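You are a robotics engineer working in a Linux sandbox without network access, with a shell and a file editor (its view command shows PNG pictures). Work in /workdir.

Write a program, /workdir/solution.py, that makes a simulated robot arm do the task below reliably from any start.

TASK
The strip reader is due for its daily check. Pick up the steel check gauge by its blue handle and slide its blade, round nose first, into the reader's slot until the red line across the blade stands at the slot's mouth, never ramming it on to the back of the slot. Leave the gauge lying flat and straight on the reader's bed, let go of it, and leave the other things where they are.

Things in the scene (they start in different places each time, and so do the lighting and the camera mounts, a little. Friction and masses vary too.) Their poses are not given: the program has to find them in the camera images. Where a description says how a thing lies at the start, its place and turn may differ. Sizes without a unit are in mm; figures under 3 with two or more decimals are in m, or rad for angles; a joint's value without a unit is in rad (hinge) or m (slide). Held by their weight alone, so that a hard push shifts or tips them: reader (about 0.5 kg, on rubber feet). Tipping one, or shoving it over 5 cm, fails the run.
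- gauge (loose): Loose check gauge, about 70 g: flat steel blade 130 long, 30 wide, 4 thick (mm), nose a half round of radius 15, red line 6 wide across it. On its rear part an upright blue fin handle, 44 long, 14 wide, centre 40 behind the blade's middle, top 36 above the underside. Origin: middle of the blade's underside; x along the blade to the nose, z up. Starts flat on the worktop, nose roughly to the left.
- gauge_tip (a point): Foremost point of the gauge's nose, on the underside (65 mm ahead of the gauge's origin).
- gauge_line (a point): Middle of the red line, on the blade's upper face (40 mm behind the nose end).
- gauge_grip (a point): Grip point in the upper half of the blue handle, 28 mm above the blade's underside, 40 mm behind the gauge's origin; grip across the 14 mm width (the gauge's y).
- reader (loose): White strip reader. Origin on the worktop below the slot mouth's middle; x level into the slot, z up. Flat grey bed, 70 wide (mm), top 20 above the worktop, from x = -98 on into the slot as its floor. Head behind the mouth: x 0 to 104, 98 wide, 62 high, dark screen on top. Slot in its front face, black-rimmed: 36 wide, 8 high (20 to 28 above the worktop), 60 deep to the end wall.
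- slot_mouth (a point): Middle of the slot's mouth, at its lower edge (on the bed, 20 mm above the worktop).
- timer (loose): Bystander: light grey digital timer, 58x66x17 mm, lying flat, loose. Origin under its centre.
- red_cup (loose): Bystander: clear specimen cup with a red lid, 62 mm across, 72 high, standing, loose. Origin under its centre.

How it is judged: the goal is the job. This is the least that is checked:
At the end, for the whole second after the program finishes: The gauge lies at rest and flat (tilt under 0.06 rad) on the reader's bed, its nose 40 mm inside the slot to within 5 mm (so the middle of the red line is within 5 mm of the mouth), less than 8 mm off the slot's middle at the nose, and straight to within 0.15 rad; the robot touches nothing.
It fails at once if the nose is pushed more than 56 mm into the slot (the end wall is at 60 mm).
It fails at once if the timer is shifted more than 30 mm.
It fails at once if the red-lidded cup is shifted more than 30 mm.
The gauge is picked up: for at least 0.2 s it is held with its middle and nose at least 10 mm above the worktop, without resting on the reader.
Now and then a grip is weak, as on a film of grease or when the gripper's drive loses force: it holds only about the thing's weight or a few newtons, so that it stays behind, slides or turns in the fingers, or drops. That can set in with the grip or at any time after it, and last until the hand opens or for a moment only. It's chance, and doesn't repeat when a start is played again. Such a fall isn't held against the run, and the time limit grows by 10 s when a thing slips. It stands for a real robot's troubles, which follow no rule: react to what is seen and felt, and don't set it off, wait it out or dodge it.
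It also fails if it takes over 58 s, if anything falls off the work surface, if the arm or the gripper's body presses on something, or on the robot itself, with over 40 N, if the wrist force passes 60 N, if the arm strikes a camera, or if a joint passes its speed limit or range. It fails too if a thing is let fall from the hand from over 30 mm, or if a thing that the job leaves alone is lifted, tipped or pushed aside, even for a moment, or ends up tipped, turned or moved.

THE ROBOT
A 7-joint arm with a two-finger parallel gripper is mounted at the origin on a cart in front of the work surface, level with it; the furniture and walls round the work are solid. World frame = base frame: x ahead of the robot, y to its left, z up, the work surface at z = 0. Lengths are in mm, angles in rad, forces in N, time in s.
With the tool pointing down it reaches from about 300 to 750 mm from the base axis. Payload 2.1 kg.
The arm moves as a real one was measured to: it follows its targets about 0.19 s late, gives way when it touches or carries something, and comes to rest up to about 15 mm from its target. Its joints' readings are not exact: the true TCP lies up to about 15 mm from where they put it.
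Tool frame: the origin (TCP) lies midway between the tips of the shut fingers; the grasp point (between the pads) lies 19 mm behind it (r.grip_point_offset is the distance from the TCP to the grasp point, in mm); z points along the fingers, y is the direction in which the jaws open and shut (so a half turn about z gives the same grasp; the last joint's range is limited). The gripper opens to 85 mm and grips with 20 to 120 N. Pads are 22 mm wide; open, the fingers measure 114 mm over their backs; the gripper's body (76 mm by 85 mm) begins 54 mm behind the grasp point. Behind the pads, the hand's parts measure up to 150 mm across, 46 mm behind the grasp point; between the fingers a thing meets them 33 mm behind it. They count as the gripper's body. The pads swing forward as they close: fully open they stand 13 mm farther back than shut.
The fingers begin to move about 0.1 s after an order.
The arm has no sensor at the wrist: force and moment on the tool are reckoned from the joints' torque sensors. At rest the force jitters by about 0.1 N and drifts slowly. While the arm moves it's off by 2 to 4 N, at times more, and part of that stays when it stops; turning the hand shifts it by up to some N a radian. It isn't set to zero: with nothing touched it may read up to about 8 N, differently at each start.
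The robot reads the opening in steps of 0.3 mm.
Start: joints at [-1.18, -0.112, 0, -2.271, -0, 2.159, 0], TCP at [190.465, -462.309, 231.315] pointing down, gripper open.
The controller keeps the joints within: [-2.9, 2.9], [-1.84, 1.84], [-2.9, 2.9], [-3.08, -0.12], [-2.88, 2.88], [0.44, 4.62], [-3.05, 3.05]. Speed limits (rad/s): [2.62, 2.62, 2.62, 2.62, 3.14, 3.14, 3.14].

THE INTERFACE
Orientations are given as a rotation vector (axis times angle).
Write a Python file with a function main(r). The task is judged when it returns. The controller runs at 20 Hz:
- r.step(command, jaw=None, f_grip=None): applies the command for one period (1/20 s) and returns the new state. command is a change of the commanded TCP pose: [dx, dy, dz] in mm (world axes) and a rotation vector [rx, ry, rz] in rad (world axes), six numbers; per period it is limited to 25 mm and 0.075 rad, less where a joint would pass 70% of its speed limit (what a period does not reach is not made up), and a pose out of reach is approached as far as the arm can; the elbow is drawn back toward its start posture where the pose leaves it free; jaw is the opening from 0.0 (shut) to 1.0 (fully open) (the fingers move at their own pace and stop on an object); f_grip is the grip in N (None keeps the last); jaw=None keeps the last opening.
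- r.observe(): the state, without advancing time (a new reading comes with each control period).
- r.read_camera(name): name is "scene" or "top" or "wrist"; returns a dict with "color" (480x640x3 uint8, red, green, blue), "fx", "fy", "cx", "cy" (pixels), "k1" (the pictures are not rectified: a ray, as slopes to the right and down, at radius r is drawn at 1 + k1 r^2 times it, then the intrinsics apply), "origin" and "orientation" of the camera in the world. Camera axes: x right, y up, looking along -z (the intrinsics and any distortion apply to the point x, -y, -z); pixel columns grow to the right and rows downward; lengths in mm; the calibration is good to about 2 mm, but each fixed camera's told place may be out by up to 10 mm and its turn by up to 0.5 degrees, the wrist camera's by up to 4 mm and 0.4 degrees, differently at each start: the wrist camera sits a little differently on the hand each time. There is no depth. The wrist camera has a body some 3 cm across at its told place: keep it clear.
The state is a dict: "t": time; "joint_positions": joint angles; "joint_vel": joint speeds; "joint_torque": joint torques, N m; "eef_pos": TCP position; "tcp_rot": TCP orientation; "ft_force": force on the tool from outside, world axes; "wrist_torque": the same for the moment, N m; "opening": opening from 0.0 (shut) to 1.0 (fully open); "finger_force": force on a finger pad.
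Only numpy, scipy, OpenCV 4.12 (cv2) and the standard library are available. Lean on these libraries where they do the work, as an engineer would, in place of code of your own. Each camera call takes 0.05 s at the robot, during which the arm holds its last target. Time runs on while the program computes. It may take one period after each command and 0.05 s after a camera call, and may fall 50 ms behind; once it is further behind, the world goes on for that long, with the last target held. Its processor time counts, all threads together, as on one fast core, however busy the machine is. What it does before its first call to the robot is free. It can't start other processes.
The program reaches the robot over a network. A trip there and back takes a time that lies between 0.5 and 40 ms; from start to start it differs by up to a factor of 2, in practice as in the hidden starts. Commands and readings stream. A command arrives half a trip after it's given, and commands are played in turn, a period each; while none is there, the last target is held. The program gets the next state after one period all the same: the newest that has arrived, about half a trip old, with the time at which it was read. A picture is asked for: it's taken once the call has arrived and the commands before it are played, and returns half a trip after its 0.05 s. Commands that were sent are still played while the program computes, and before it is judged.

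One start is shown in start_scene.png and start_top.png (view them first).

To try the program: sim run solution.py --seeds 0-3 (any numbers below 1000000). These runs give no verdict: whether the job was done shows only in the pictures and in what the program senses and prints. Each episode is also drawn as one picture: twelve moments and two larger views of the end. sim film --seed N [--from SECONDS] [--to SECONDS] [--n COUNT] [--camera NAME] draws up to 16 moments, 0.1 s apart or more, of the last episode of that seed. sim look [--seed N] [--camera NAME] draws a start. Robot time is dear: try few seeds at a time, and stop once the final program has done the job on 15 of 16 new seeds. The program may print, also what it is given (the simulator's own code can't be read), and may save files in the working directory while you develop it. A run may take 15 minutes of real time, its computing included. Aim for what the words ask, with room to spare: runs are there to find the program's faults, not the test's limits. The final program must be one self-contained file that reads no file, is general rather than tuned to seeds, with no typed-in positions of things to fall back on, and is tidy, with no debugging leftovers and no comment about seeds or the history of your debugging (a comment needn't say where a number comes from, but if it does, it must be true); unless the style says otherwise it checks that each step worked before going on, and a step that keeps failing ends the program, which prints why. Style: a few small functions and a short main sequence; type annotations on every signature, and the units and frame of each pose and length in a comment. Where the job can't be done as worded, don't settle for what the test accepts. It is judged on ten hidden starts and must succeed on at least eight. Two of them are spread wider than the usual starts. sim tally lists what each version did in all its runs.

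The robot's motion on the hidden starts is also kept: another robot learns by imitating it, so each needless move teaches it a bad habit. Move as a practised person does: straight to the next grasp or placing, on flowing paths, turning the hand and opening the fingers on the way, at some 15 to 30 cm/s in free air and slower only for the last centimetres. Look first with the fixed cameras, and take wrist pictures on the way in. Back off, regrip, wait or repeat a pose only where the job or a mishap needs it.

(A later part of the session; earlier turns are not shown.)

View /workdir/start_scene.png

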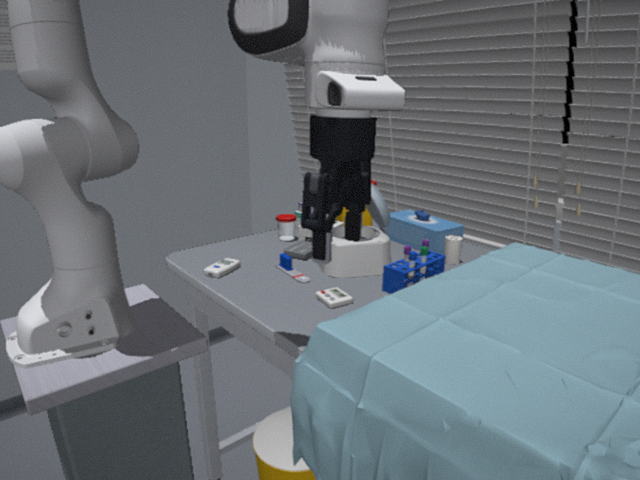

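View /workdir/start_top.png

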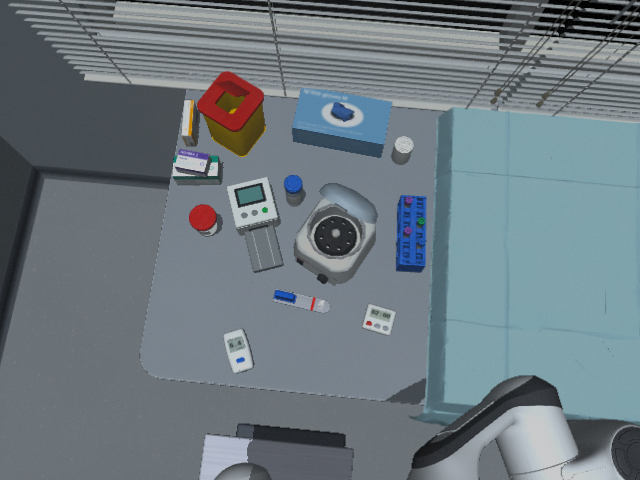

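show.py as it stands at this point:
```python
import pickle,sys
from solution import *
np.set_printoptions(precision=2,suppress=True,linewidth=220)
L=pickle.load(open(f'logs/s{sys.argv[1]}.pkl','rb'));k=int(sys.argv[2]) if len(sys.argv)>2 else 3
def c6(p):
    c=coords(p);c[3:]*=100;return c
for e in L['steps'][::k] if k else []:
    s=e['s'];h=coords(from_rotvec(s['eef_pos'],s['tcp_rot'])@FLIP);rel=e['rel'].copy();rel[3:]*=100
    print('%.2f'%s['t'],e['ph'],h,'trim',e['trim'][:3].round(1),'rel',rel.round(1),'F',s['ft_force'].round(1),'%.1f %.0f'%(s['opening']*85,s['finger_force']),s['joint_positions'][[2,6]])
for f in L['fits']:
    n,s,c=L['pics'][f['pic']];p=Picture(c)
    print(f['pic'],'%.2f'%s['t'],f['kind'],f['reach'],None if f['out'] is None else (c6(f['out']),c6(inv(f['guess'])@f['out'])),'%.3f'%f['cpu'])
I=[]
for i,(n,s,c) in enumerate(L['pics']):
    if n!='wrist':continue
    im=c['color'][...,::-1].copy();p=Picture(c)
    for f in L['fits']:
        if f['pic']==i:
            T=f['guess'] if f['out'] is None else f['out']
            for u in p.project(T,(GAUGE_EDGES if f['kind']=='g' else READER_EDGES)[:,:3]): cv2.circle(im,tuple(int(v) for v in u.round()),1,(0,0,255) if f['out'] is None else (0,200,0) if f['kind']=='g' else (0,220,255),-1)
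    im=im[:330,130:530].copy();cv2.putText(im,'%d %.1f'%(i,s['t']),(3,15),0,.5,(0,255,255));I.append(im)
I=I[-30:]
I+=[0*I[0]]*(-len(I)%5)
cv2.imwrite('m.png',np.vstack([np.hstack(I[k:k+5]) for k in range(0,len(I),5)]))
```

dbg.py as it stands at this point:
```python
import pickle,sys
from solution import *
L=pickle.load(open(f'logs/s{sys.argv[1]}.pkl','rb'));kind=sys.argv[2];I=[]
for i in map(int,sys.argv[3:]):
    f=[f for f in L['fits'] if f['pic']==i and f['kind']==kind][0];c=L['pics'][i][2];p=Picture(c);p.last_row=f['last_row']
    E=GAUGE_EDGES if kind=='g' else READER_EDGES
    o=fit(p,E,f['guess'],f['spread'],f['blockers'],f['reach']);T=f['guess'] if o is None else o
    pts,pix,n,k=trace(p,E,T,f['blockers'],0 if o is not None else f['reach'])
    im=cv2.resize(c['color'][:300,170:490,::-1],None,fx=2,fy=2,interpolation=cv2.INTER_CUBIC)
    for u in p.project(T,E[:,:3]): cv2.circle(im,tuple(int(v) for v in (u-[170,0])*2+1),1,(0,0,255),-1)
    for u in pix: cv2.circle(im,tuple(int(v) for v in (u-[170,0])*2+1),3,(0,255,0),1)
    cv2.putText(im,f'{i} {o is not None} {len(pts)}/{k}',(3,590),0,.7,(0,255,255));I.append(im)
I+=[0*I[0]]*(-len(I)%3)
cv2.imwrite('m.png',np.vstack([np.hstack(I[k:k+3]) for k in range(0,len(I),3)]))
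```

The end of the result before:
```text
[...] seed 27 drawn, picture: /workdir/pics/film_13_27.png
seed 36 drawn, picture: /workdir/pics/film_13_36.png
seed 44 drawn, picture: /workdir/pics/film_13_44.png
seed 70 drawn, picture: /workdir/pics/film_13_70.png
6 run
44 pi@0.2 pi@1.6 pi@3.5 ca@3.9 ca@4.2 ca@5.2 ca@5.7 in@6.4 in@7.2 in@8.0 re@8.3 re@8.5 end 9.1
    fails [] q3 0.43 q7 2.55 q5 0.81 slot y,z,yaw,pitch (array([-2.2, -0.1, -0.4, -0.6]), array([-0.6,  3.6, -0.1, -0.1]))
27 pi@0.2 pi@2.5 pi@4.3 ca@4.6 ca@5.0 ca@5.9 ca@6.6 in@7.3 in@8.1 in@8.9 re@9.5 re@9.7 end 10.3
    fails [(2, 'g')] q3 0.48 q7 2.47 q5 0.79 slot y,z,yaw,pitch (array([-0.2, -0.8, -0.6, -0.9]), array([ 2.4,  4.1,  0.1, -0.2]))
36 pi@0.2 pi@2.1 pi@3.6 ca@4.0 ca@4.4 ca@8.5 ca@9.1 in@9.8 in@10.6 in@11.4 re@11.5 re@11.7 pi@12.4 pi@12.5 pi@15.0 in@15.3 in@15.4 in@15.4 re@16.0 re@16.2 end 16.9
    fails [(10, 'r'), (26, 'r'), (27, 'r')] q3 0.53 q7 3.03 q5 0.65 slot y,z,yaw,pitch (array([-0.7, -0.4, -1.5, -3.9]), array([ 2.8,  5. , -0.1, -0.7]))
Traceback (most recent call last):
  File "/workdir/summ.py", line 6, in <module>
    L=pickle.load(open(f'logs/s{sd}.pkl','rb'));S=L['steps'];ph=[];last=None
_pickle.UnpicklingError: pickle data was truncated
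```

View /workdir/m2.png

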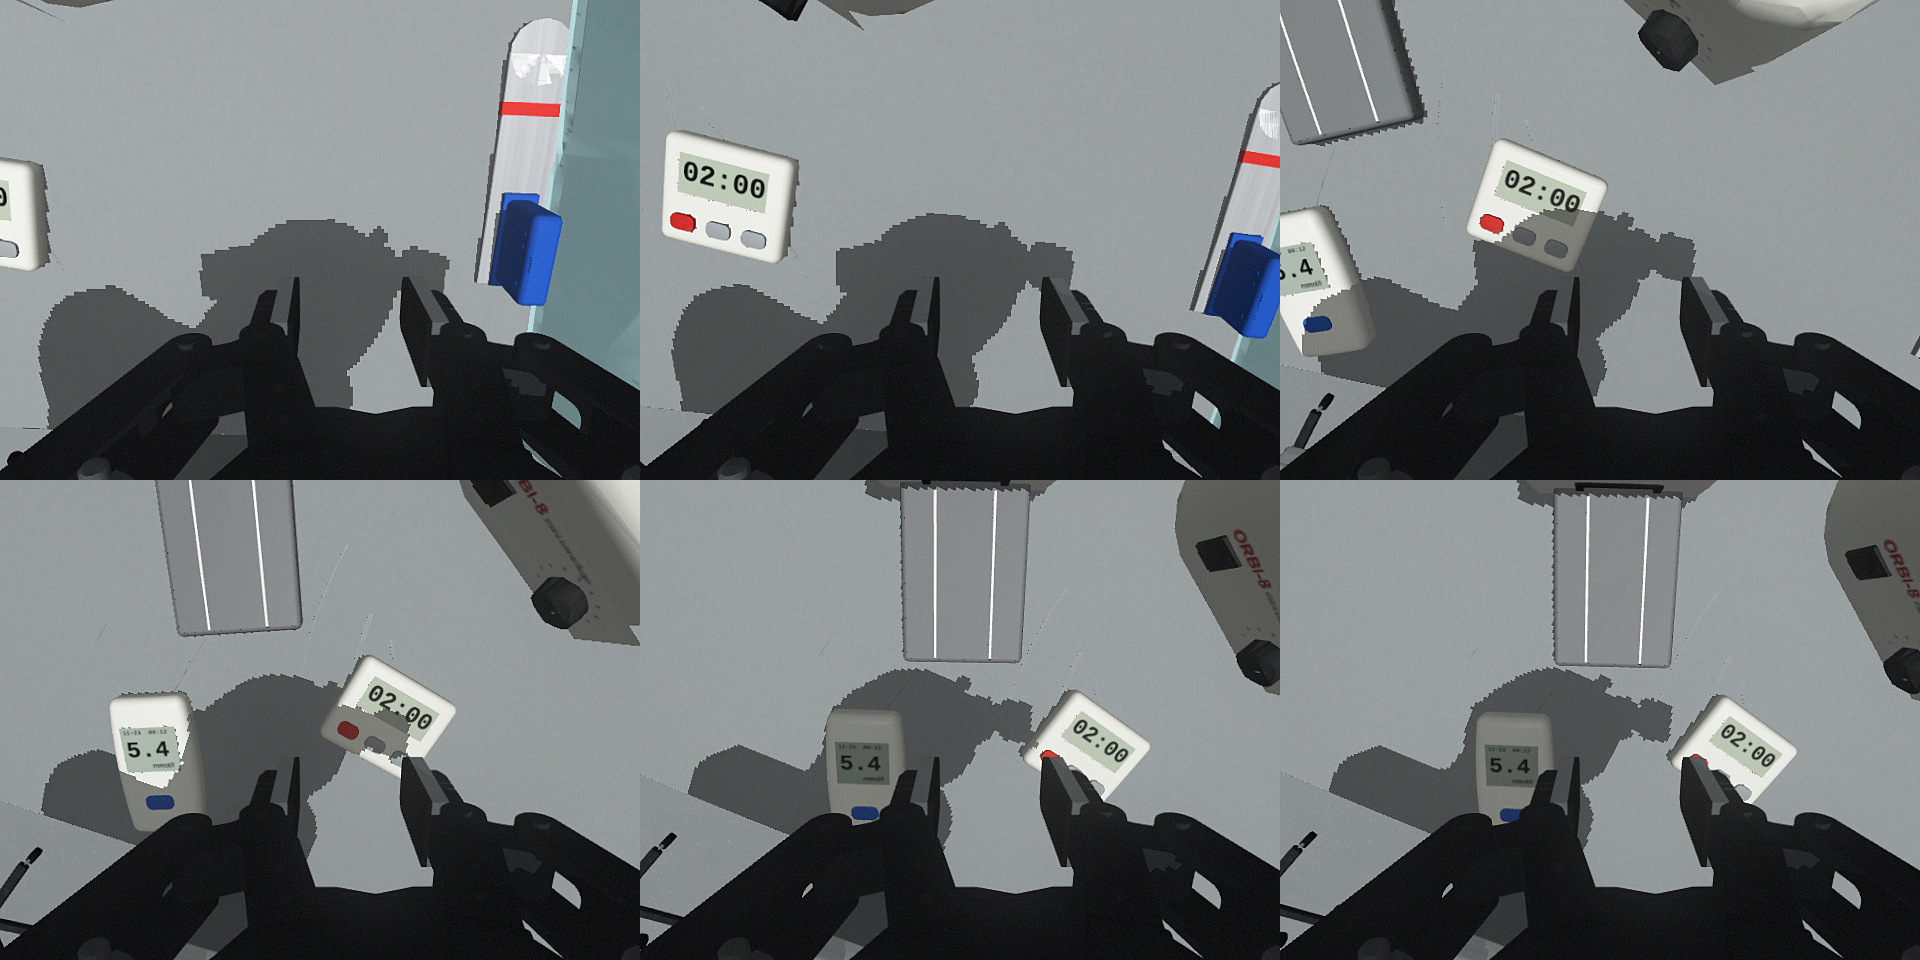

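```bash
cd /workdir; rm m2.png; ls -la logs; python3 show.py 70 4 | cut -c1-200 | head -60;  python3 show.py 70 0 | head -12; python3 show.py 36 2 | cut -c1-210 | awk '$1+0>9 && $1+0<15.6 && /trim/ || /^[0-9]+ [0-9.]+ [r]/'; python3 dbg.py 36 r 23 24 25 26 27 28
```

View /workdir/pics/film_13_20.png

View /workdir/m.png

```text
total 254548
drwxr-xr-x 2 agent agent     4096 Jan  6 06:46 .
drwxr-xr-x 4 agent agent     4096 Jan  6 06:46 ..
-rw-r--r-- 1 agent agent 24169409 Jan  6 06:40 s0.pkl
-rw-r--r-- 1 agent agent 24169409 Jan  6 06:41 s2.pkl
-rw-r--r-- 1 agent agent 67108864 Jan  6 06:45 s20.pkl
-rw-r--r-- 1 agent agent 22306497 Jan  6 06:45 s25.pkl
-rw-r--r-- 1 agent agent 23239100 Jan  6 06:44 s27.pkl
-rw-r--r-- 1 agent agent 39032471 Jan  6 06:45 s36.pkl
-rw-r--r-- 1 agent agent 21375003 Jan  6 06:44 s44.pkl
-rw-r--r-- 1 agent agent 39238590 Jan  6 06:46 s70.pkl
0.17 ('pick', 532) [ 190.83 -462.72  232.2     1.96    0.      0.  ] trim [0. 0. 0.] rel [ -28.  -145.4  -20.   -15.     0.     0. ] F [0.8 1.2 1.3] 85.0 0 [0. 0.]
0.37 ('pick', 532) [ 195.72 -455.22  227.89    1.91   -0.02    0.  ] trim [ 1.3  1.6 -1.2] rel [ -28.  -145.4  -20.   -15.     0.     0. ] F [-0.2 -0.2  2.6] 67.0 0 [0.01 0.07]
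0.57 ('pick', 532) [ 221.98 -413.53  214.64    1.76   -0.13   -0.  ] trim [ 2.8  2.9 -1.1] rel [ -28.  -145.4  -20.   -15.     0.     0. ] F [ 1.9  0.3 -0.2] 37.2 0 [0.05 0.26]
0.77 ('pick', 532) [ 249.42 -369.53  211.26    1.62   -0.22    0.  ] trim [-1.6  0.7  1.5] rel [ -28.  -145.4  -20.   -15.     0.     0. ] F [2.3 1.3 0.8] 34.1 0 [0.08 0.43]
0.97 ('pick', 532) [ 266.85 -326.52  212.36    1.46   -0.26    0.  ] trim [-6.9  2.6  3.7] rel [ -28.  -145.4  -20.   -15.     0.     0. ] F [ 1.9 -1.   1. ] 34.1 0 [0.1 0.6]
1.17 ('pick', 532) [ 285.3  -264.68  217.32    1.31   -0.29    0.02] trim [-9.5  4.6  3.8] rel [ -28.  -145.4  -20.   -15.     0.     0. ] F [ 1.9 -0.2  0.7] 34.1 0 [0.15 0.79]
1.37 ('pick', 532) [ 307.88 -209.71  217.91    1.15   -0.27    0.01] trim [-11.1   0.7   1.3] rel [ -28.  -145.4  -20.   -15.     0.     0. ] F [2.8 1.  1. ] 34.1 0 [0.21 1.01]
1.57 ('pick', 532) [ 325.91 -161.42  213.3     0.99   -0.27    0.01] trim [-12.   -3.2   0. ] rel [ -28.  -145.4  -20.   -15.     0.     0. ] F [1.8 0.4 1.4] 34.1 0 [0.27 1.22]
1.77 ('pick', 532) [ 348.07 -112.94  212.02    0.83   -0.27    0.  ] trim [-11.   -5.    0.4] rel [ -28.  -145.4  -20.   -15.     0.     0. ] F [ 2.8 -1.2  2.5] 34.1 0 [0.35 1.46]
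1.97 ('pick', 532) [374.17 -58.42 194.88   0.68  -0.28  -0.02] trim [-11.7  -6.3  -2. ] rel [ -28.  -145.4  -20.   -15.     0.     0. ] F [ 2.9 -1.1  2.5] 34.1 0 [0.49 1.71]
2.17 ('pick', 534) [386.93  -9.93 158.63   0.52  -0.28  -0.03] trim [-11.8  -9.1  -3. ] rel [ -28.  -145.4  -20.   -15.     0.     0. ] F [ 2.8 -0.1  2.4] 34.1 0 [0.66 1.95]
2.42 ('pick', 534) [402.6   26.13 120.86   0.38  -0.28  -0.04] trim [-6.3 -8.7 -1.5] rel [ -28.1 -146.1  -19.9  -16.    -0.2    0.1] F [ 1.7 -0.9  1.3] 34.1 0 [0.84 2.18]
2.68 ('pick', 534) [418.22  41.93  86.09   0.31  -0.29  -0.02] trim [-0.2 -4.3 -3.4] rel [ -28.1 -146.2  -19.8  -16.2   -0.3    0.1] F [ 3.7 -0.2  1.5] 34.1 0 [0.9 2.3]
2.94 ('pick', 534) [427.97  51.82  62.65   0.27  -0.27   0.03] trim [ 3.3 -0.8 -2.2] rel [ -28.1 -146.2  -19.8  -16.1   -0.3    0.1] F [ 3.3 -1.7  1.2] 34.1 0 [0.87 2.42]
3.20 ('pick', 534) [437.99  51.92  57.39   0.27  -0.29   0.01] trim [ 1.7  1.5 -3.3] rel [ -28.1 -146.2  -19.8  -16.2   -0.3    0.1] F [ 3.2 -0.8  3. ] 34.1 0 [0.75 2.59]
3.46 ('pick', 534) [428.81  56.36  34.69   0.26  -0.28   0.01] trim [-1.   3.7 -7.5] rel [ -28.1 -146.2  -19.8  -16.1   -0.3    0.1] F [3.4 0.1 0.5] 34.1 0 [0.55 2.72]
3.72 ('pick', 534) [429.73  55.71  30.89   0.27  -0.28   0.01] trim [ 0.6  3.  -8. ] rel [ -28.1 -146.3  -19.7  -16.4   -0.4    0.1] F [ 2.6 -0.2  2. ] 34.1 0 [0.51 2.74]
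3.98 ('pick', 534) [429.65  55.41  26.42   0.27  -0.28   0.  ] trim [ 1.1  4.4 -9.6] rel [ -28.1 -146.3  -19.7  -16.3   -0.5    0.1] F [ 2.7 -1.2  1.5] 34.1 0 [0.44 2.75]
4.23 ('pick', 534) [429.43  58.57  24.11   0.27  -0.28   0.  ] trim [  2.3   4.  -10.3] rel [ -28.1 -146.3  -19.6  -16.3   -0.6    0.1] F [ 3.  -1.4  2. ] 34.1 0 [0.43 2.76]
4.43 ('pick', 537) [431.32  55.76  24.09   0.27  -0.29   0.  ] trim [  2.9   3.9 -11. ] rel [ -28.1 -146.3  -19.6  -16.3   -0.6    0.1] F [ 3.5 -0.5  1.8] 21.9 0 [0.42 2.77]
4.69 ('carry', 555) [432.38  57.09  24.23   0.27  -0.29   0.  ] trim [  2.5   4.7 -11.7] rel [ -26.3 -144.9  -19.3  -17.4   -0.7    0.1] F [ 3.2 -1.6  2.5] 12.5 61 [0.41 2.78]
4.95 ('carry', 555) [436.47  66.74  34.49   0.26  -0.31   0.02] trim [ 1.7  3.7 -9.2] rel [ -23.1 -141.3  -16.2  -17.4   -1.3    0.8] F [ 2.8 -1.1 -1.1] 12.5 61 [0.58 2.8 ]
5.15 ('carry', 557) [437.75  62.64  52.27   0.25  -0.3    0.02] trim [-2.2 -2.   2.6] rel [ -17.1 -141.5    6.   -18.9   -2.5    2.5] F [ 3.4 -1.2 -1.5] 12.5 61 [0.8  2.65]
5.41 ('carry', 558) [424.06  88.97  87.49   0.33  -0.28   0.02] trim [-7.4 -0.9 16. ] rel [ -22.8 -117.4   34.4  -12.1    1.     2.5] F [ 4.4 -3.3  0.3] 12.5 61 [0.84 2.47]
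5.67 ('carry', 560) [397.38 158.32 109.78   0.43  -0.3   -0.02] trim [-12.1  -5.5  16. ] rel [ -9.4 -33.4  64.   -2.    0.1  -0.1] F [2.5 0.4 0.5] 12.5 61 [0.91 2.56]
5.94 ('carry', 560) [381.7  161.05 104.7    0.44  -0.29  -0.03] trim [-10.3 -15.3  16. ] rel [-19.2 -10.7  66.6  -0.2   0.   -1.9] F [ 4.1 -0.6  0.1] 12.5 61 [0.92 2.59]
6.14 ('carry', 560) [385.38 150.78  85.97   0.44  -0.3   -0.05] trim [-8.1 -8.8 16. ] rel [-25.9 -24.7  49.6  -2.1  -0.1  -3.3] F [ 3.7 -0.9  1.9] 12.5 61 [0.96 2.62]
6.41 ('insert', 580) [384.01 155.8   56.56   0.43  -0.28  -0.03] trim [-8.5  4.3 16. ] rel [-26.3 -21.9  14.2  -1.4   2.   -2.6] F [ 3.6 -3.4  0.1] 12.5 61 [1.06 2.86]
6.67 ('insert', 580) [388.46 166.36  54.73   0.43  -0.29  -0.01] trim [-8.3 14.  15.1] rel [-18.1 -11.7  11.   -0.8   0.8   0.1] F [ 3.2 -3.8 -0.4] 12.5 61 [0.96 3.01]
6.94 ('insert', 580) [391.21 170.15  55.49   0.44  -0.3   -0.  ] trim [-7.7 16.  10.4] rel [-13.1 -10.2  12.3  -0.5   0.3   0.7] F [ 2.8 -3.1 -0.7] 12.5 61 [0.62 3.02]
7.21 ('insert', 580) [391.17 172.11  54.5    0.44  -0.3   -0.  ] trim [-5.4 16.   4. ] rel [-14.   -7.3  11.2   0.3   0.4   0.7] F [ 3.  -1.9 -0.3] 12.5 61 [0.25 3.02]
7.41 ('insert', 580) [392.14 174.86  51.67   0.44  -0.3   -0.  ] trim [-2.8 16.  -1.6] rel [-11.9  -5.2   8.6   0.7   0.2   0.6] F [ 3.1 -1.9  0.1] 12.5 61 [0.09 3.02]
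7.67 ('insert', 580) [394.25 176.4   46.2    0.44  -0.3   -0.  ] trim [-1.  16.  -4.2] rel [-9.2 -5.7  2.6  0.4  0.2  0.5] F [ 3.1 -1.6  0.2] 12.5 61 [0.01 3.02]
7.94 ('insert', 580) [395.34 177.86  45.74   0.44  -0.3   -0.01] trim [-0.1 16.  -4.6] rel [-7.4 -5.8  0.7 -0.1  0.3  0.3] F [ 3.4 -1.8  0. ] 12.5 61 [-0.05  3.02]
8.21 ('insert', 580) [395.54 178.17  45.97   0.44  -0.3   -0.01] trim [ 0.3 16.  -4.9] rel [-6.8 -5.5  1.  -0.1  0.1  0.2] F [ 3.3 -1.6 -0.3] 12.5 61 [-0.07  3.02]
8.47 ('insert', 580) [395.55 178.4   46.08   0.44  -0.3   -0.01] trim [ 0.5 16.  -5.1] rel [-6.6 -5.8  1.  -0.2  0.1  0.2] F [ 3.4 -1.5 -0.4] 12.5 61 [-0.09  3.02]
8.68 ('insert', 580) [395.47 178.71  46.13   0.44  -0.3   -0.01] trim [ 0.7 16.  -5.2] rel [-6.5 -5.2  1.1 -0.1  0.   0.2] F [ 3.4 -1.7 -0.5] 12.5 61 [-0.09  3.02]
8.94 ('insert', 580) [395.58 178.59  46.18   0.44  -0.3   -0.01] trim [ 0.8 16.  -5.4] rel [-6.4 -5.4  1.2 -0.2  0.   0.1] F [ 3.5 -1.9 -0.5] 12.5 61 [-0.1   3.02]
9.21 ('insert', 580) [395.51 178.86  46.22   0.44  -0.3   -0.01] trim [ 0.8 16.  -5.5] rel [-6.4 -5.2  1.2 -0.1  0.   0.1] F [ 3.6 -1.6 -0.7] 12.5 61 [-0.1   3.02]
9.47 ('release', 596) [395.56 178.8   46.24   0.44  -0.3   -0.01] trim [0. 0. 0.] rel [-6.3 -5.2  1.2 -0.1 -0.   0.1] F [ 3.2 -2.  -0.8] 12.5 61 [-0.11  3.02]
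9.68 ('release', 597) [395.92 177.26  46.05   0.43  -0.3   -0.  ] trim [-0.   0.2 -0. ] rel [-6.3 -5.2  1.2 -0.1 -0.   0.1] F [ 3.2 -1.3 -0.3] 32.0 0 [-0.06  3.01]
9.88 ('release', 597) [399.44 170.56  46.82   0.42  -0.3   -0.01] trim [-0.8  2.5  1.1] rel [-6.3 -5.2  1.2 -0.1 -0.   0.1] F [ 2.8 -0.2 -0.7] 34.1 0 [-0.13  3.  ]
10.07 ('release', 597) [402.29 175.42  56.81   0.44  -0.31  -0.01] trim [-4.5  7.5  7.8] rel [-6.3 -5.2  1.2 -0.1 -0.   0.1] F [ 3.6 -0.9  0.4] 34.1 0 [-0.17  3.02]
10.28 ('release', 597) [397.7  184.66  76.45   0.45  -0.3    0.01] trim [-7.1  6.8 16. ] rel [-6.3 -5.2  1.2 -0.1 -0.   0.1] F [2.8 0.2 0.8] 34.1 0 [0.07 3.02]
10.47 ('release', 597) [403.41 178.48 100.55   0.44  -0.31  -0.01] trim [-9.7  4.3 16. ] rel [-6.3 -5.2  1.2 -0.1 -0.   0.1] F [3.2 1.6 1.6] 34.1 0 [0.18 3.02]
10.68 ('release', 597) [398.25 175.35 104.19   0.44  -0.3   -0.01] trim [-13.7   5.8  16. ] rel [-6.3 -5.2  1.2 -0.1 -0.   0.1] F [3.6 1.8 1. ] 34.1 0 [0.22 3.02]
10.88 ('release', 597) [394.75 177.71 103.45   0.44  -0.3   -0.01] trim [-14.2   7.3  16. ] rel [-6.3 -5.2  1.2 -0.1 -0.   0.1] F [3.3 0.7 1. ] 34.1 0 [0.23 3.02]
11.07 ('release', 597) [394.71 177.78 103.44   0.44  -0.3   -0.01] trim [-13.7   7.9  16. ] rel [-6.3 -5.2  1.2 -0.1 -0.   0.1] F [3.5 1.  0.8] 34.1 0 [0.23 3.02]
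11.28 ('release', 597) [394.61 177.96 103.43   0.44  -0.3   -0.01] trim [-13.2   8.5  16. ] rel [-6.3 -5.2  1.2 -0.1 -0.   0.1] F [3.5 0.9 0.8] 34.1 0 [0.23 3.02]
11.47 ('release', 597) [394.43 178.27 103.37   0.44  -0.3   -0.01] trim [-12.5   8.9  16. ] rel [-6.3 -5.2  1.2 -0.1 -0.   0.1] F [3.4 0.8 0.7] 34.1 0 [0.23 3.02]
11.68 ('release', 597) [394.54 177.98 103.34   0.44  -0.3   -0.01] trim [-11.9   9.3  16. ] rel [-6.3 -5.2  1.2 -0.1 -0.   0.1] F [3.5 0.8 0.7] 34.1 0 [0.23 3.02]
11.88 ('release', 597) [394.57 177.91 103.33   0.44  -0.3   -0.01] trim [-11.3   9.8  16. ] rel [-6.3 -5.2  1.2 -0.1 -0.   0.1] F [3.5 1.  0.5] 34.1 0 [0.23 3.02]
12.07 ('release', 597) [394.65 178.18 103.45   0.44  -0.3   -0.01] trim [-10.7  10.3  16. ] rel [-6.3 -5.2  1.2 -0.1 -0.   0.1] F [3.3 0.8 0.5] 34.1 0 [0.24 3.02]
12.28 ('release', 597) [395.16 178.39 103.85   0.44  -0.3   -0.01] trim [-10.3  10.6  16. ] rel [-6.3 -5.2  1.2 -0.1 -0.   0.1] F [2.8 0.7 0.4] 34.1 0 [0.24 3.02]
12.47 ('release', 597) [395.34 178.51 104.03   0.44  -0.3   -0.01] trim [-10.1  10.9  16. ] rel [-6.3 -5.2  1.2 -0.1 -0.   0.1] F [3.1 0.5 0.4] 34.1 0 [0.24 3.02]
12.68 ('release', 597) [395.43 178.61 104.13   0.44  -0.3   -0.01] trim [-10.  11.  16.] rel [-6.3 -5.2  1.2 -0.1 -0.   0.1] F [3.3 0.6 0.4] 34.1 0 [0.24 3.02]
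12.88 ('release', 597) [395.43 178.63 104.14   0.44  -0.3   -0.01] trim [-10.   11.1  16. ] rel [-6.3 -5.2  1.2 -0.1 -0.   0.1] F [3.  0.6 0.6] 34.1 0 [0.24 3.02]
13.07 ('release', 597) [395.47 178.68 104.19   0.44  -0.3   -0.01] trim [-9.9 11.2 16. ] rel [-6.3 -5.2  1.2 -0.1 -0.   0.1] F [3.2 0.4 0.6] 34.1 0 [0.24 3.02]
13.28 ('release', 597) [395.52 178.72 104.24   0.44  -0.3   -0.01] trim [-9.9 11.3 16. ] rel [-6.3 -5.2  1.2 -0.1 -0.   0.1] F [3.  0.4 0.5] 34.1 0 [0.24 3.02]
13.47 ('release', 597) [395.54 178.73 104.25   0.44  -0.3   -0.01] trim [-9.9 11.4 16. ] rel [-6.3 -5.2  1.2 -0.1 -0.   0.1] F [3.  0.3 0.6] 34.1 0 [0.24 3.02]
2 2.23 g 50 (array([464.53,  64.78,   5.96,  27.03,  -0.21,   0.08]), array([  2.2 , -11.15,   5.96,  -0.97,  -0.21,   0.08])) 0.023
3 2.48 g 12 (array([464.41,  65.73,   7.74,  26.8 ,  -0.25,   0.07]), array([ 0.14,  0.95,  1.78, -0.23, -0.05, -0.  ])) 0.007
4 2.74 g 12 (array([464.33,  65.54,   8.34,  26.87,  -0.28,   0.07]), array([-0.12, -0.16,  0.61,  0.07, -0.02, -0.  ])) 0.007
5 3.00 g 12 (array([464.42,  65.2 ,   8.1 ,  26.75,  -0.29,   0.07]), array([-0.01, -0.35, -0.25, -0.12, -0.01, -0.  ])) 0.007
6 3.26 g 12 (array([464.55,  65.68,   8.19,  26.85,  -0.35,   0.07]), array([ 0.26,  0.42,  0.09,  0.1 , -0.06,  0.  ])) 0.006
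7 3.52 g 12 (array([464.91,  66.18,   8.94,  26.65,  -0.45,   0.08]), array([ 0.48,  0.39,  0.75, -0.2 , -0.1 ,  0.01])) 0.011
8 3.77 g 12 (array([464.76,  66.47,   9.15,  26.66,  -0.5 ,   0.09]), array([-0.07,  0.33,  0.22,  0.01, -0.05,  0.01])) 0.011
9 4.03 g 12 (array([464.91,  66.59,   9.  ,  26.72,  -0.59,   0.1 ]), array([ 0.17,  0.07, -0.15,  0.06, -0.09,  0.02])) 0.005
10 4.59 g 20 (array([465.78,  68.28,   9.46,  25.53,  -0.68,   0.11]), array([ 1.29,  1.41,  0.45, -1.2 , -0.09, -0.  ])) 0.008
11 4.90 g 16 (array([467.47,  74.39,  11.99,  25.58,  -2.16,   0.91]), array([ 0.04, -0.02, -0.42, -0.03, -0.76, -0.  ])) 0.008
12 5.31 g 16 (array([464.68,  77.  ,  48.78,  27.39,  -0.05,   2.61]), array([ 0.02, -0.01, -0.35,  0.02, -0.52,  0.01])) 0.007
13 5.58 g 16 (array([448.02, 135.44,  85.82,  37.49,  -2.33,   0.46]), array([ 0.07,  0.14, -0.5 ,  0.07, -1.4 ,  0.  ])) 0.007
9.08 ('carry', 560) [414.3   90.54 122.86  -0.23  -0.31  -0.01] trim [-6.1 -2.6  5.9] rel [-29.5 -56.2  79.7 -48.8   0.1  -1.5] F [-3.8  3.1 -3.1] 12.8 60 [ 0.01 -2.25]
9.24 ('carry', 560) [412.69  94.13 122.19  -0.02  -0.31  -0.01] trim [-6.3 -1.1  5.5] rel [-25.5 -44.5  80.4 -36.3  -0.2  -1.9] F [-2.6  2.9 -1.1] 12.8 60 [-0.12 -2.52]
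9.34 ('carry', 560) [411.66  95.64 119.62   0.07  -0.31  -0.  ] trim [-6.1  0.1  4.3] rel [-21.3 -22.6  78.5 -16.9  -0.1  -1.1] F [-2.3  1.9  0. ] 12.8 60 [-0.19 -2.64]
9.44 ('carry', 560) [410.74  98.32 111.44   0.11  -0.33   0.01] trim [-5.5  0.9  1.6] rel [-20.3 -13.3  75.   -9.9  -1.1  -0.1] F [-2.5  1.2 -0.1] 12.8 60 [-0.21 -2.7 ]
9.60 ('carry', 560) [406.54 100.99  85.37   0.15  -0.32   0.  ] trim [-4.3  1.1 -1.2] rel [-22.5  -4.8  54.2  -5.2  -1.8   0.3] F [-3.3  2.1 -1.9] 12.8 60 [-0.19 -2.66]
9.70 ('carry', 560) [404.03 100.84  69.62   0.16  -0.31  -0.  ] trim [-1.8  0.9 -2.2] rel [-26.7  -2.3  35.4  -3.7  -0.6  -0.2] F [-3.5  2.  -1.8] 12.8 60 [-0.17 -2.61]
9.80 ('insert', 580) [406.22  99.88  59.37   0.17  -0.3   -0.  ] trim [ 1.2  1.1 -2.1] rel [-27.5  -2.   21.1  -2.8   0.6  -0.2] F [-4.2  1.9 -1.7] 12.8 60 [-0.17 -2.6 ]
9.97 ('insert', 580) [414.33 101.16  53.26   0.18  -0.3   -0.  ] trim [ 2.9  1.5 -1.7] rel [-20.3  -2.1  11.5  -1.8   0.8   0.1] F [-4.8  1.4 -2.3] 12.8 60 [-0.16 -2.6 ]
10.07 ('insert', 580) [419.94 102.38  52.57   0.19  -0.31  -0.  ] trim [ 3.3  1.6 -2.2] rel [-15.   -1.   10.3  -1.1   0.4  -0.1] F [-4.9  1.7 -2.5] 12.8 60 [-0.17 -2.59]
10.23 ('insert', 580) [426.52 101.48  50.06   0.19  -0.31  -0.  ] trim [ 2.9  1.7 -3.4] rel [-9.  -1.4 10.5 -0.7 -0.1 -0.2] F [-3.9  1.4 -2.6] 12.8 60 [-0.2  -2.58]
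10.33 ('insert', 580) [427.08 101.37  47.37   0.19  -0.31  -0.  ] trim [ 2.   2.3 -4.6] rel [-5.  -3.2  7.  -0.7 -0.2 -0.3] F [-3.9  1.8 -2.5] 12.8 60 [-0.21 -2.58]
10.43 ('insert', 580) [426.1  102.33  44.83   0.19  -0.31  -0.  ] trim [ 1.6  2.9 -5.3] rel [-5.3 -2.6  4.1 -0.5  0.1 -0.2] F [-3.6  1.6 -2.8] 12.8 60 [-0.22 -2.58]
10.60 ('insert', 583) [424.91 104.58  42.95   0.2   -0.31  -0.  ] trim [ 1.9  3.1 -5.4] rel [-6.5  0.6  1.   0.1  0.4 -0.1] F [-3.9  1.1 -3. ] 12.8 60 [-0.23 -2.58]
10.70 ('insert', 583) [425.73 105.04  43.31   0.2   -0.31  -0.  ] trim [ 2.6  2.9 -5.3] rel [-6.3  1.6  0.8  0.3  0.4 -0.1] F [-4.1  1.4 -2.8] 12.8 60 [-0.23 -2.58]
10.87 ('insert', 583) [433.05 108.32  46.24   0.18  -0.32   0.01] trim [ 3.5  2.6 -5.4] rel [-3.9  1.3  2.2 -0.3  0.   0.1] F [-4.6  1.7 -2.7] 12.8 60 [-0.18 -2.59]
10.97 ('insert', 583) [436.09 109.44  46.09   0.18  -0.32   0.01] trim [ 3.5  1.7 -6.2] rel [ 4.2  2.5  5.  -1.1 -0.8  0.8] F [-6.4  1.2 -2.1] 12.8 60 [-0.14 -2.61]
11.07 ('insert', 583) [439.77 109.8   45.22   0.18  -0.32   0.01] trim [ 3.9  0.7 -6.8] rel [ 7.4  2.8  4.4 -0.9 -0.8  1. ] F [-6.6  1.2 -1.7] 12.8 60 [-0.11 -2.64]
11.23 ('insert', 583) [450.3  109.6   44.44   0.19  -0.32   0.01] trim [ 4.3  0.1 -7.1] rel [16.   1.3  3.  -0.2 -0.9  0.8] F [-4.7  1.8 -2.1] 12.8 60 [-0.06 -2.67]
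11.33 ('insert', 583) [457.35 110.11  44.49   0.19  -0.32   0.  ] trim [ 4.  -0.  -7.3] rel [23.   0.1  2.8 -0.1 -1.   0.5] F [-4.9  1.1 -1.2] 12.8 60 [-0.04 -2.69]
11.49 ('release', 596) [466.15 112.69  44.79   0.19  -0.32   0.  ] trim [0. 0. 0.] rel [29.9 -0.5  2.8 -0.2 -0.9  0.3] F [-3.5  0.7 -1.9] 12.8 60 [-0.02 -2.71]
11.59 ('release', 596) [468.1  113.64  44.9    0.19  -0.32   0.  ] trim [-1.9 -0.7 -0.1] rel [29.9 -0.5  2.8 -0.2 -0.9  0.3] F [-3.3  1.  -1.3] 17.4 0 [-0.01 -2.72]
11.69 ('release', 597) [465.74 111.05  44.66   0.19  -0.32   0.  ] trim [-4.1 -1.5 -0.1] rel [29.9 -0.5  2.8 -0.2 -0.9  0.3] F [-2.7  1.2 -1. ] 32.3 0 [-0.03 -2.72]
11.79 ('release', 597) [461.79 108.63  44.56   0.18  -0.31  -0.  ] trim [-5.3 -1.3 -0. ] rel [29.9 -0.5  2.8 -0.2 -0.9  0.3] F [-2.9  1.4 -0.6] 34.1 0 [-0.04 -2.72]
11.89 ('release', 597) [459.93 110.97  47.83   0.18  -0.32   0.01] trim [-5.4 -0.7  0.8] rel [29.9 -0.5  2.8 -0.2 -0.9  0.3] F [-2.3  1.2 -1.7] 34.1 0 [-0.   -2.75]
11.99 ('release', 597) [462.68 117.16  57.58   0.17  -0.33   0.02] trim [-5.4 -1.3  2.1] rel [29.9 -0.5  2.8 -0.2 -0.9  0.3] F [-2.9  2.7 -2.5] 34.1 0 [ 0.11 -2.85]
12.09 ('release', 597) [466.22 115.64  71.03   0.18  -0.33   0.02] trim [-6.3 -3.3  3.3] rel [29.9 -0.5  2.8 -0.2 -0.9  0.3] F [-2.   2.7 -3.3] 34.1 0 [ 0.15 -2.96]
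12.19 ('release', 597) [467.13 110.08  86.07   0.19  -0.33  -0.  ] trim [-8.1 -4.4  4.2] rel [29.9 -0.5  2.8 -0.2 -0.9  0.3] F [-1.2  3.1 -2.5] 34.1 0 [ 0.11 -3.  ]
12.29 ('release', 597) [466.48 106.75 101.39   0.19  -0.32  -0.01] trim [-10.   -3.8   4.1] rel [29.9 -0.5  2.8 -0.2 -0.9  0.3] F [-2.9  1.9 -1.8] 34.1 0 [ 0.07 -3.01]
12.45 ('pick', 532) [461.68 108.97 115.14   0.19  -0.33  -0.  ] trim [-11.6  -2.6   2.5] rel [28.7  0.1 -0.2 -2.  -3.4  0.6] F [-3.3  1.3 -0.3] 34.1 0 [ 0.01 -3.01]
12.55 ('pick', 534) [457.87 111.44 115.98   0.19  -0.33   0.  ] trim [-11.5  -2.3   0.6] rel [28.7  0.1 -0.2 -2.  -3.4  0.6] F [-3.7  1.7 -0.8] 34.1 0 [-0.02 -3.01]
12.71 ('pick', 534) [457.96 111.95 117.44   0.19  -0.33   0.01] trim [-10.1  -2.4   0.1] rel [29.   0.6  0.5 -1.9 -4.5  1.2] F [-3.8  1.7 -0.7] 34.1 0 [-0.07 -3.01]
12.81 ('pick', 534) [460.64 111.07 119.53   0.19  -0.33   0.01] trim [-8.4 -2.4  0.9] rel [29.   0.6  0.5 -1.9 -4.5  1.2] F [-3.   1.8  0.3] 34.1 0 [-0.08 -3.01]
12.97 ('pick', 534) [461.22 109.89 117.2    0.18  -0.33   0.01] trim [-7.1 -1.9  0.8] rel [28.9  0.7  0.9 -1.9 -4.7  1.3] F [-3.2  2.   1.4] 34.1 0 [-0.14 -3.02]
13.07 ('pick', 534) [461.51 110.97 110.44   0.19  -0.33   0.01] trim [-5.6 -1.1 -1.1] rel [28.9  0.7  0.9 -1.9 -4.7  1.3] F [-2.5  2.1  2.4] 34.1 0 [-0.17 -3.02]
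13.22 ('pick', 534) [463.17 115.94  88.09   0.19  -0.35   0.01] trim [-4.3 -0.8 -4.4] rel [28.7  0.7  0.4 -2.  -4.7  1.4] F [-2.2  2.3  0.5] 34.1 0 [-0.13 -3.02]
13.32 ('pick', 534) [460.8  116.15  68.73   0.2   -0.34   0.01] trim [-3.1 -1.8 -6.6] rel [28.7  0.7  0.4 -2.  -4.7  1.4] F [-3.   1.8 -0.5] 34.1 0 [-0.1  -3.02]
13.48 ('pick', 534) [458.04 112.08  43.78   0.19  -0.33   0.01] trim [-1.1 -2.6 -6.8] rel [28.3  0.7  0.6 -1.9 -4.   1.3] F [-3.7  1.7 -1.2] 34.1 0 [-0.07 -3.02]
13.58 ('pick', 534) [460.41 109.88  38.3    0.18  -0.32   0.01] trim [ 1.3 -2.1 -3.8] rel [28.3  0.7  0.6 -1.9 -4.   1.3] F [-4.   1.3 -1.8] 34.1 0 [-0.06 -3.02]
13.75 ('pick', 534) [470.69 112.79  46.21   0.18  -0.34   0.01] trim [ 2.7 -1.1 -0.6] rel [27.9  0.5 -0.1 -2.  -2.6  1.2] F [-3.8  0.4 -1.3] 34.1 0 [-0.05 -3.02]
13.85 ('pick', 534) [473.63 115.23  50.03   0.18  -0.35   0.01] trim [ 1.  -1.3 -0.4] rel [27.9  0.5 -0.1 -2.  -2.6  1.2] F [-4.4  0.8 -1.3] 34.1 0 [-0.04 -3.02]
14.02 ('pick', 534) [470.54 114.67  47.82   0.19  -0.34   0.01] trim [-1.2 -2.  -1.5] rel [28.   0.4 -0.6 -1.9 -2.1  1.3] F [-4.5  1.5 -0.8] 34.1 0 [-0.04 -3.02]
14.12 ('pick', 534) [468.47 114.04  46.38   0.19  -0.33   0.01] trim [-2.4 -2.5 -1.8] rel [28.   0.4 -0.6 -1.9 -2.1  1.3] F [-2.9  1.5 -1.2] 34.1 0 [-0.04 -3.02]
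14.28 ('pick', 534) [467.49 113.62  46.5    0.18  -0.33   0.01] trim [-3.  -2.8 -1.6] rel [27.9  0.3 -0.5 -2.  -1.8  1.2] F [-2.7  1.6 -1. ] 34.1 0 [-0.03 -3.02]
14.38 ('pick', 534) [467.58 113.19  46.5    0.18  -0.33   0.01] trim [-3.4 -3.1 -1.7] rel [27.9  0.3 -0.5 -2.  -1.8  1.2] F [-2.8  1.3 -0.5] 34.1 0 [-0.03 -3.02]
14.55 ('pick', 534) [467.33 113.11  46.27   0.18  -0.32   0.01] trim [-3.8 -3.2 -2.2] rel [27.9  0.3 -0.2 -2.2 -1.9  1.2] F [-2.8  1.4 -0.5] 34.1 0 [-0.03 -3.02]
14.65 ('pick', 534) [467.04 113.03  45.82   0.18  -0.32   0.01] trim [-4.2 -3.4 -3.3] rel [27.9  0.3 -0.2 -2.2 -1.9  1.2] F [-2.7  1.3 -0.3] 34.1 0 [-0.03 -3.02]
14.82 ('pick', 534) [465.64 112.68  43.44   0.18  -0.32   0.01] trim [-4.4 -3.4 -4.6] rel [27.9  0.3 -0.4 -2.1 -2.1  1.3] F [-2.6  1.   0.2] 34.1 0 [-0.03 -3.02]
14.92 ('pick', 534) [464.68 112.44  41.79   0.18  -0.32   0.01] trim [-4.2 -3.4 -5.3] rel [27.9  0.3 -0.4 -2.1 -2.1  1.3] F [-2.4  1.5 -0.2] 34.1 0 [-0.03 -3.02]
15.02 ('pick', 537) [464.02 112.27  40.68   0.18  -0.31   0.01] trim [-3.8 -3.3 -5.7] rel [27.9  0.3 -0.4 -2.1 -2.1  1.3] F [-2.4  1.2 -0.6] 34.1 0 [-0.03 -3.02]
15.12 ('pick', 537) [463.8  112.22  40.3    0.18  -0.31   0.01] trim [-3.2 -3.2 -5.8] rel [27.9  0.3 -0.4 -2.1 -2.1  1.3] F [-2.1  1.5 -0.8] 21.9 0 [-0.03 -3.02]
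15.22 ('pick', 537) [464.21 112.32  40.61   0.18  -0.31   0.01] trim [-2.5 -3.  -5.9] rel [27.9  0.3 -0.4 -2.1 -2.1  1.3] F [-1.7  1.7 -1. ] 12.8 60 [-0.03 -3.02]
15.38 ('insert', 583) [464.2  112.31  40.56   0.18  -0.31   0.01] trim [-1.9 -2.9 -6.1] rel [28.5 -0.3  0.2 -1.4 -3.9  1.6] F [-2.4  1.6  0. ] 12.8 60 [-0.03 -3.02]
15.47 ('insert', 585) [464.62 111.93  40.54   0.19  -0.31   0.01] trim [-1.4 -2.8 -6.1] rel [28.6 -0.4  0.1 -1.3 -3.8  1.5] F [-3.6  1.7  0.3] 12.8 60 [-0.03 -3.03]
9 4.26 r 40 (array([521.06, 116.66,   4.88,  15.82,  -1.05,  -1.3 ]), array([-1.33,  0.94, -0.74,  0.82, -1.05, -1.3 ])) 0.028
10 4.77 r 19 None 0.012
18 8.62 r 36 (array([527.51, 123.34,   9.46,  21.38,  -2.43,  -0.52]), array([ 7.47,  5.52,  4.57,  5.54, -1.45,  0.84])) 0.018
19 8.88 r 8 (array([527.9 , 123.65,   9.71,  21.26,  -2.51,  -0.45]), array([ 0.45,  0.22,  0.23, -0.11, -0.08,  0.06])) 0.012
20 9.19 r 9 (array([528.44, 124.13,   9.68,  21.1 ,  -2.59,  -0.36]), array([ 0.63,  0.35, -0.04, -0.16, -0.07,  0.09])) 0.016
21 9.50 r 8 (array([528.49, 124.49,   9.33,  20.95,  -2.61,  -0.31]), array([ 0.11,  0.35, -0.36, -0.16, -0.02,  0.05])) 0.016
22 9.87 r 12 (array([528.24, 124.27,   9.02,  21.04,  -2.61,  -0.29]), array([-0.3 , -0.16, -0.29,  0.09, -0.  ,  0.02])) 0.013
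23 10.18 r 6 (array([527.99, 124.09,   8.61,  21.05,  -2.62,  -0.27]), array([-0.29, -0.12, -0.41,  0.02, -0.01,  0.02])) 0.012
24 10.50 r 5 (array([527.88, 124.2 ,   8.57,  21.08,  -2.63,  -0.26]), array([-0.09,  0.13, -0.03,  0.02, -0.01,  0.02])) 0.008
25 10.82 r 4 (array([527.92, 124.16,   8.51,  21.09,  -2.63,  -0.25]), array([ 0.03, -0.05, -0.07,  0.01, -0.  ,  0.01])) 0.009
26 11.13 r 6 None 0.004
27 11.44 r 9 None 0.004
28 12.40 r 40 (array([537.63, 125.68,   9.52,  21.01,  -1.79,  -0.14]), array([-2.93,  1.91,  9.52, -0.99, -1.79, -0.14])) 0.016
39 15.58 r 14 (array([536.89, 125.7 ,   9.39,  20.99,  -2.09,  -0.17]), array([-0.72,  0.17, -0.12, -0.02, -0.3 , -0.03])) 0.016
40 15.89 r 5 (array([536.99, 125.65,   9.36,  20.96,  -2.13,  -0.17]), array([ 0.09, -0.07, -0.03, -0.03, -0.04, -0.  ])) 0.012
41 16.95 r 14 (array([537.74, 125.72,   9.21,  21.06,  -2.11,  -0.14]), array([ 0.75, -0.09, -0.17,  0.1 ,  0.02,  0.04])) 0.012
Exception ignored on flushing sys.stdout:
BrokenPipeError: [Errno 32] Broken pipe
```

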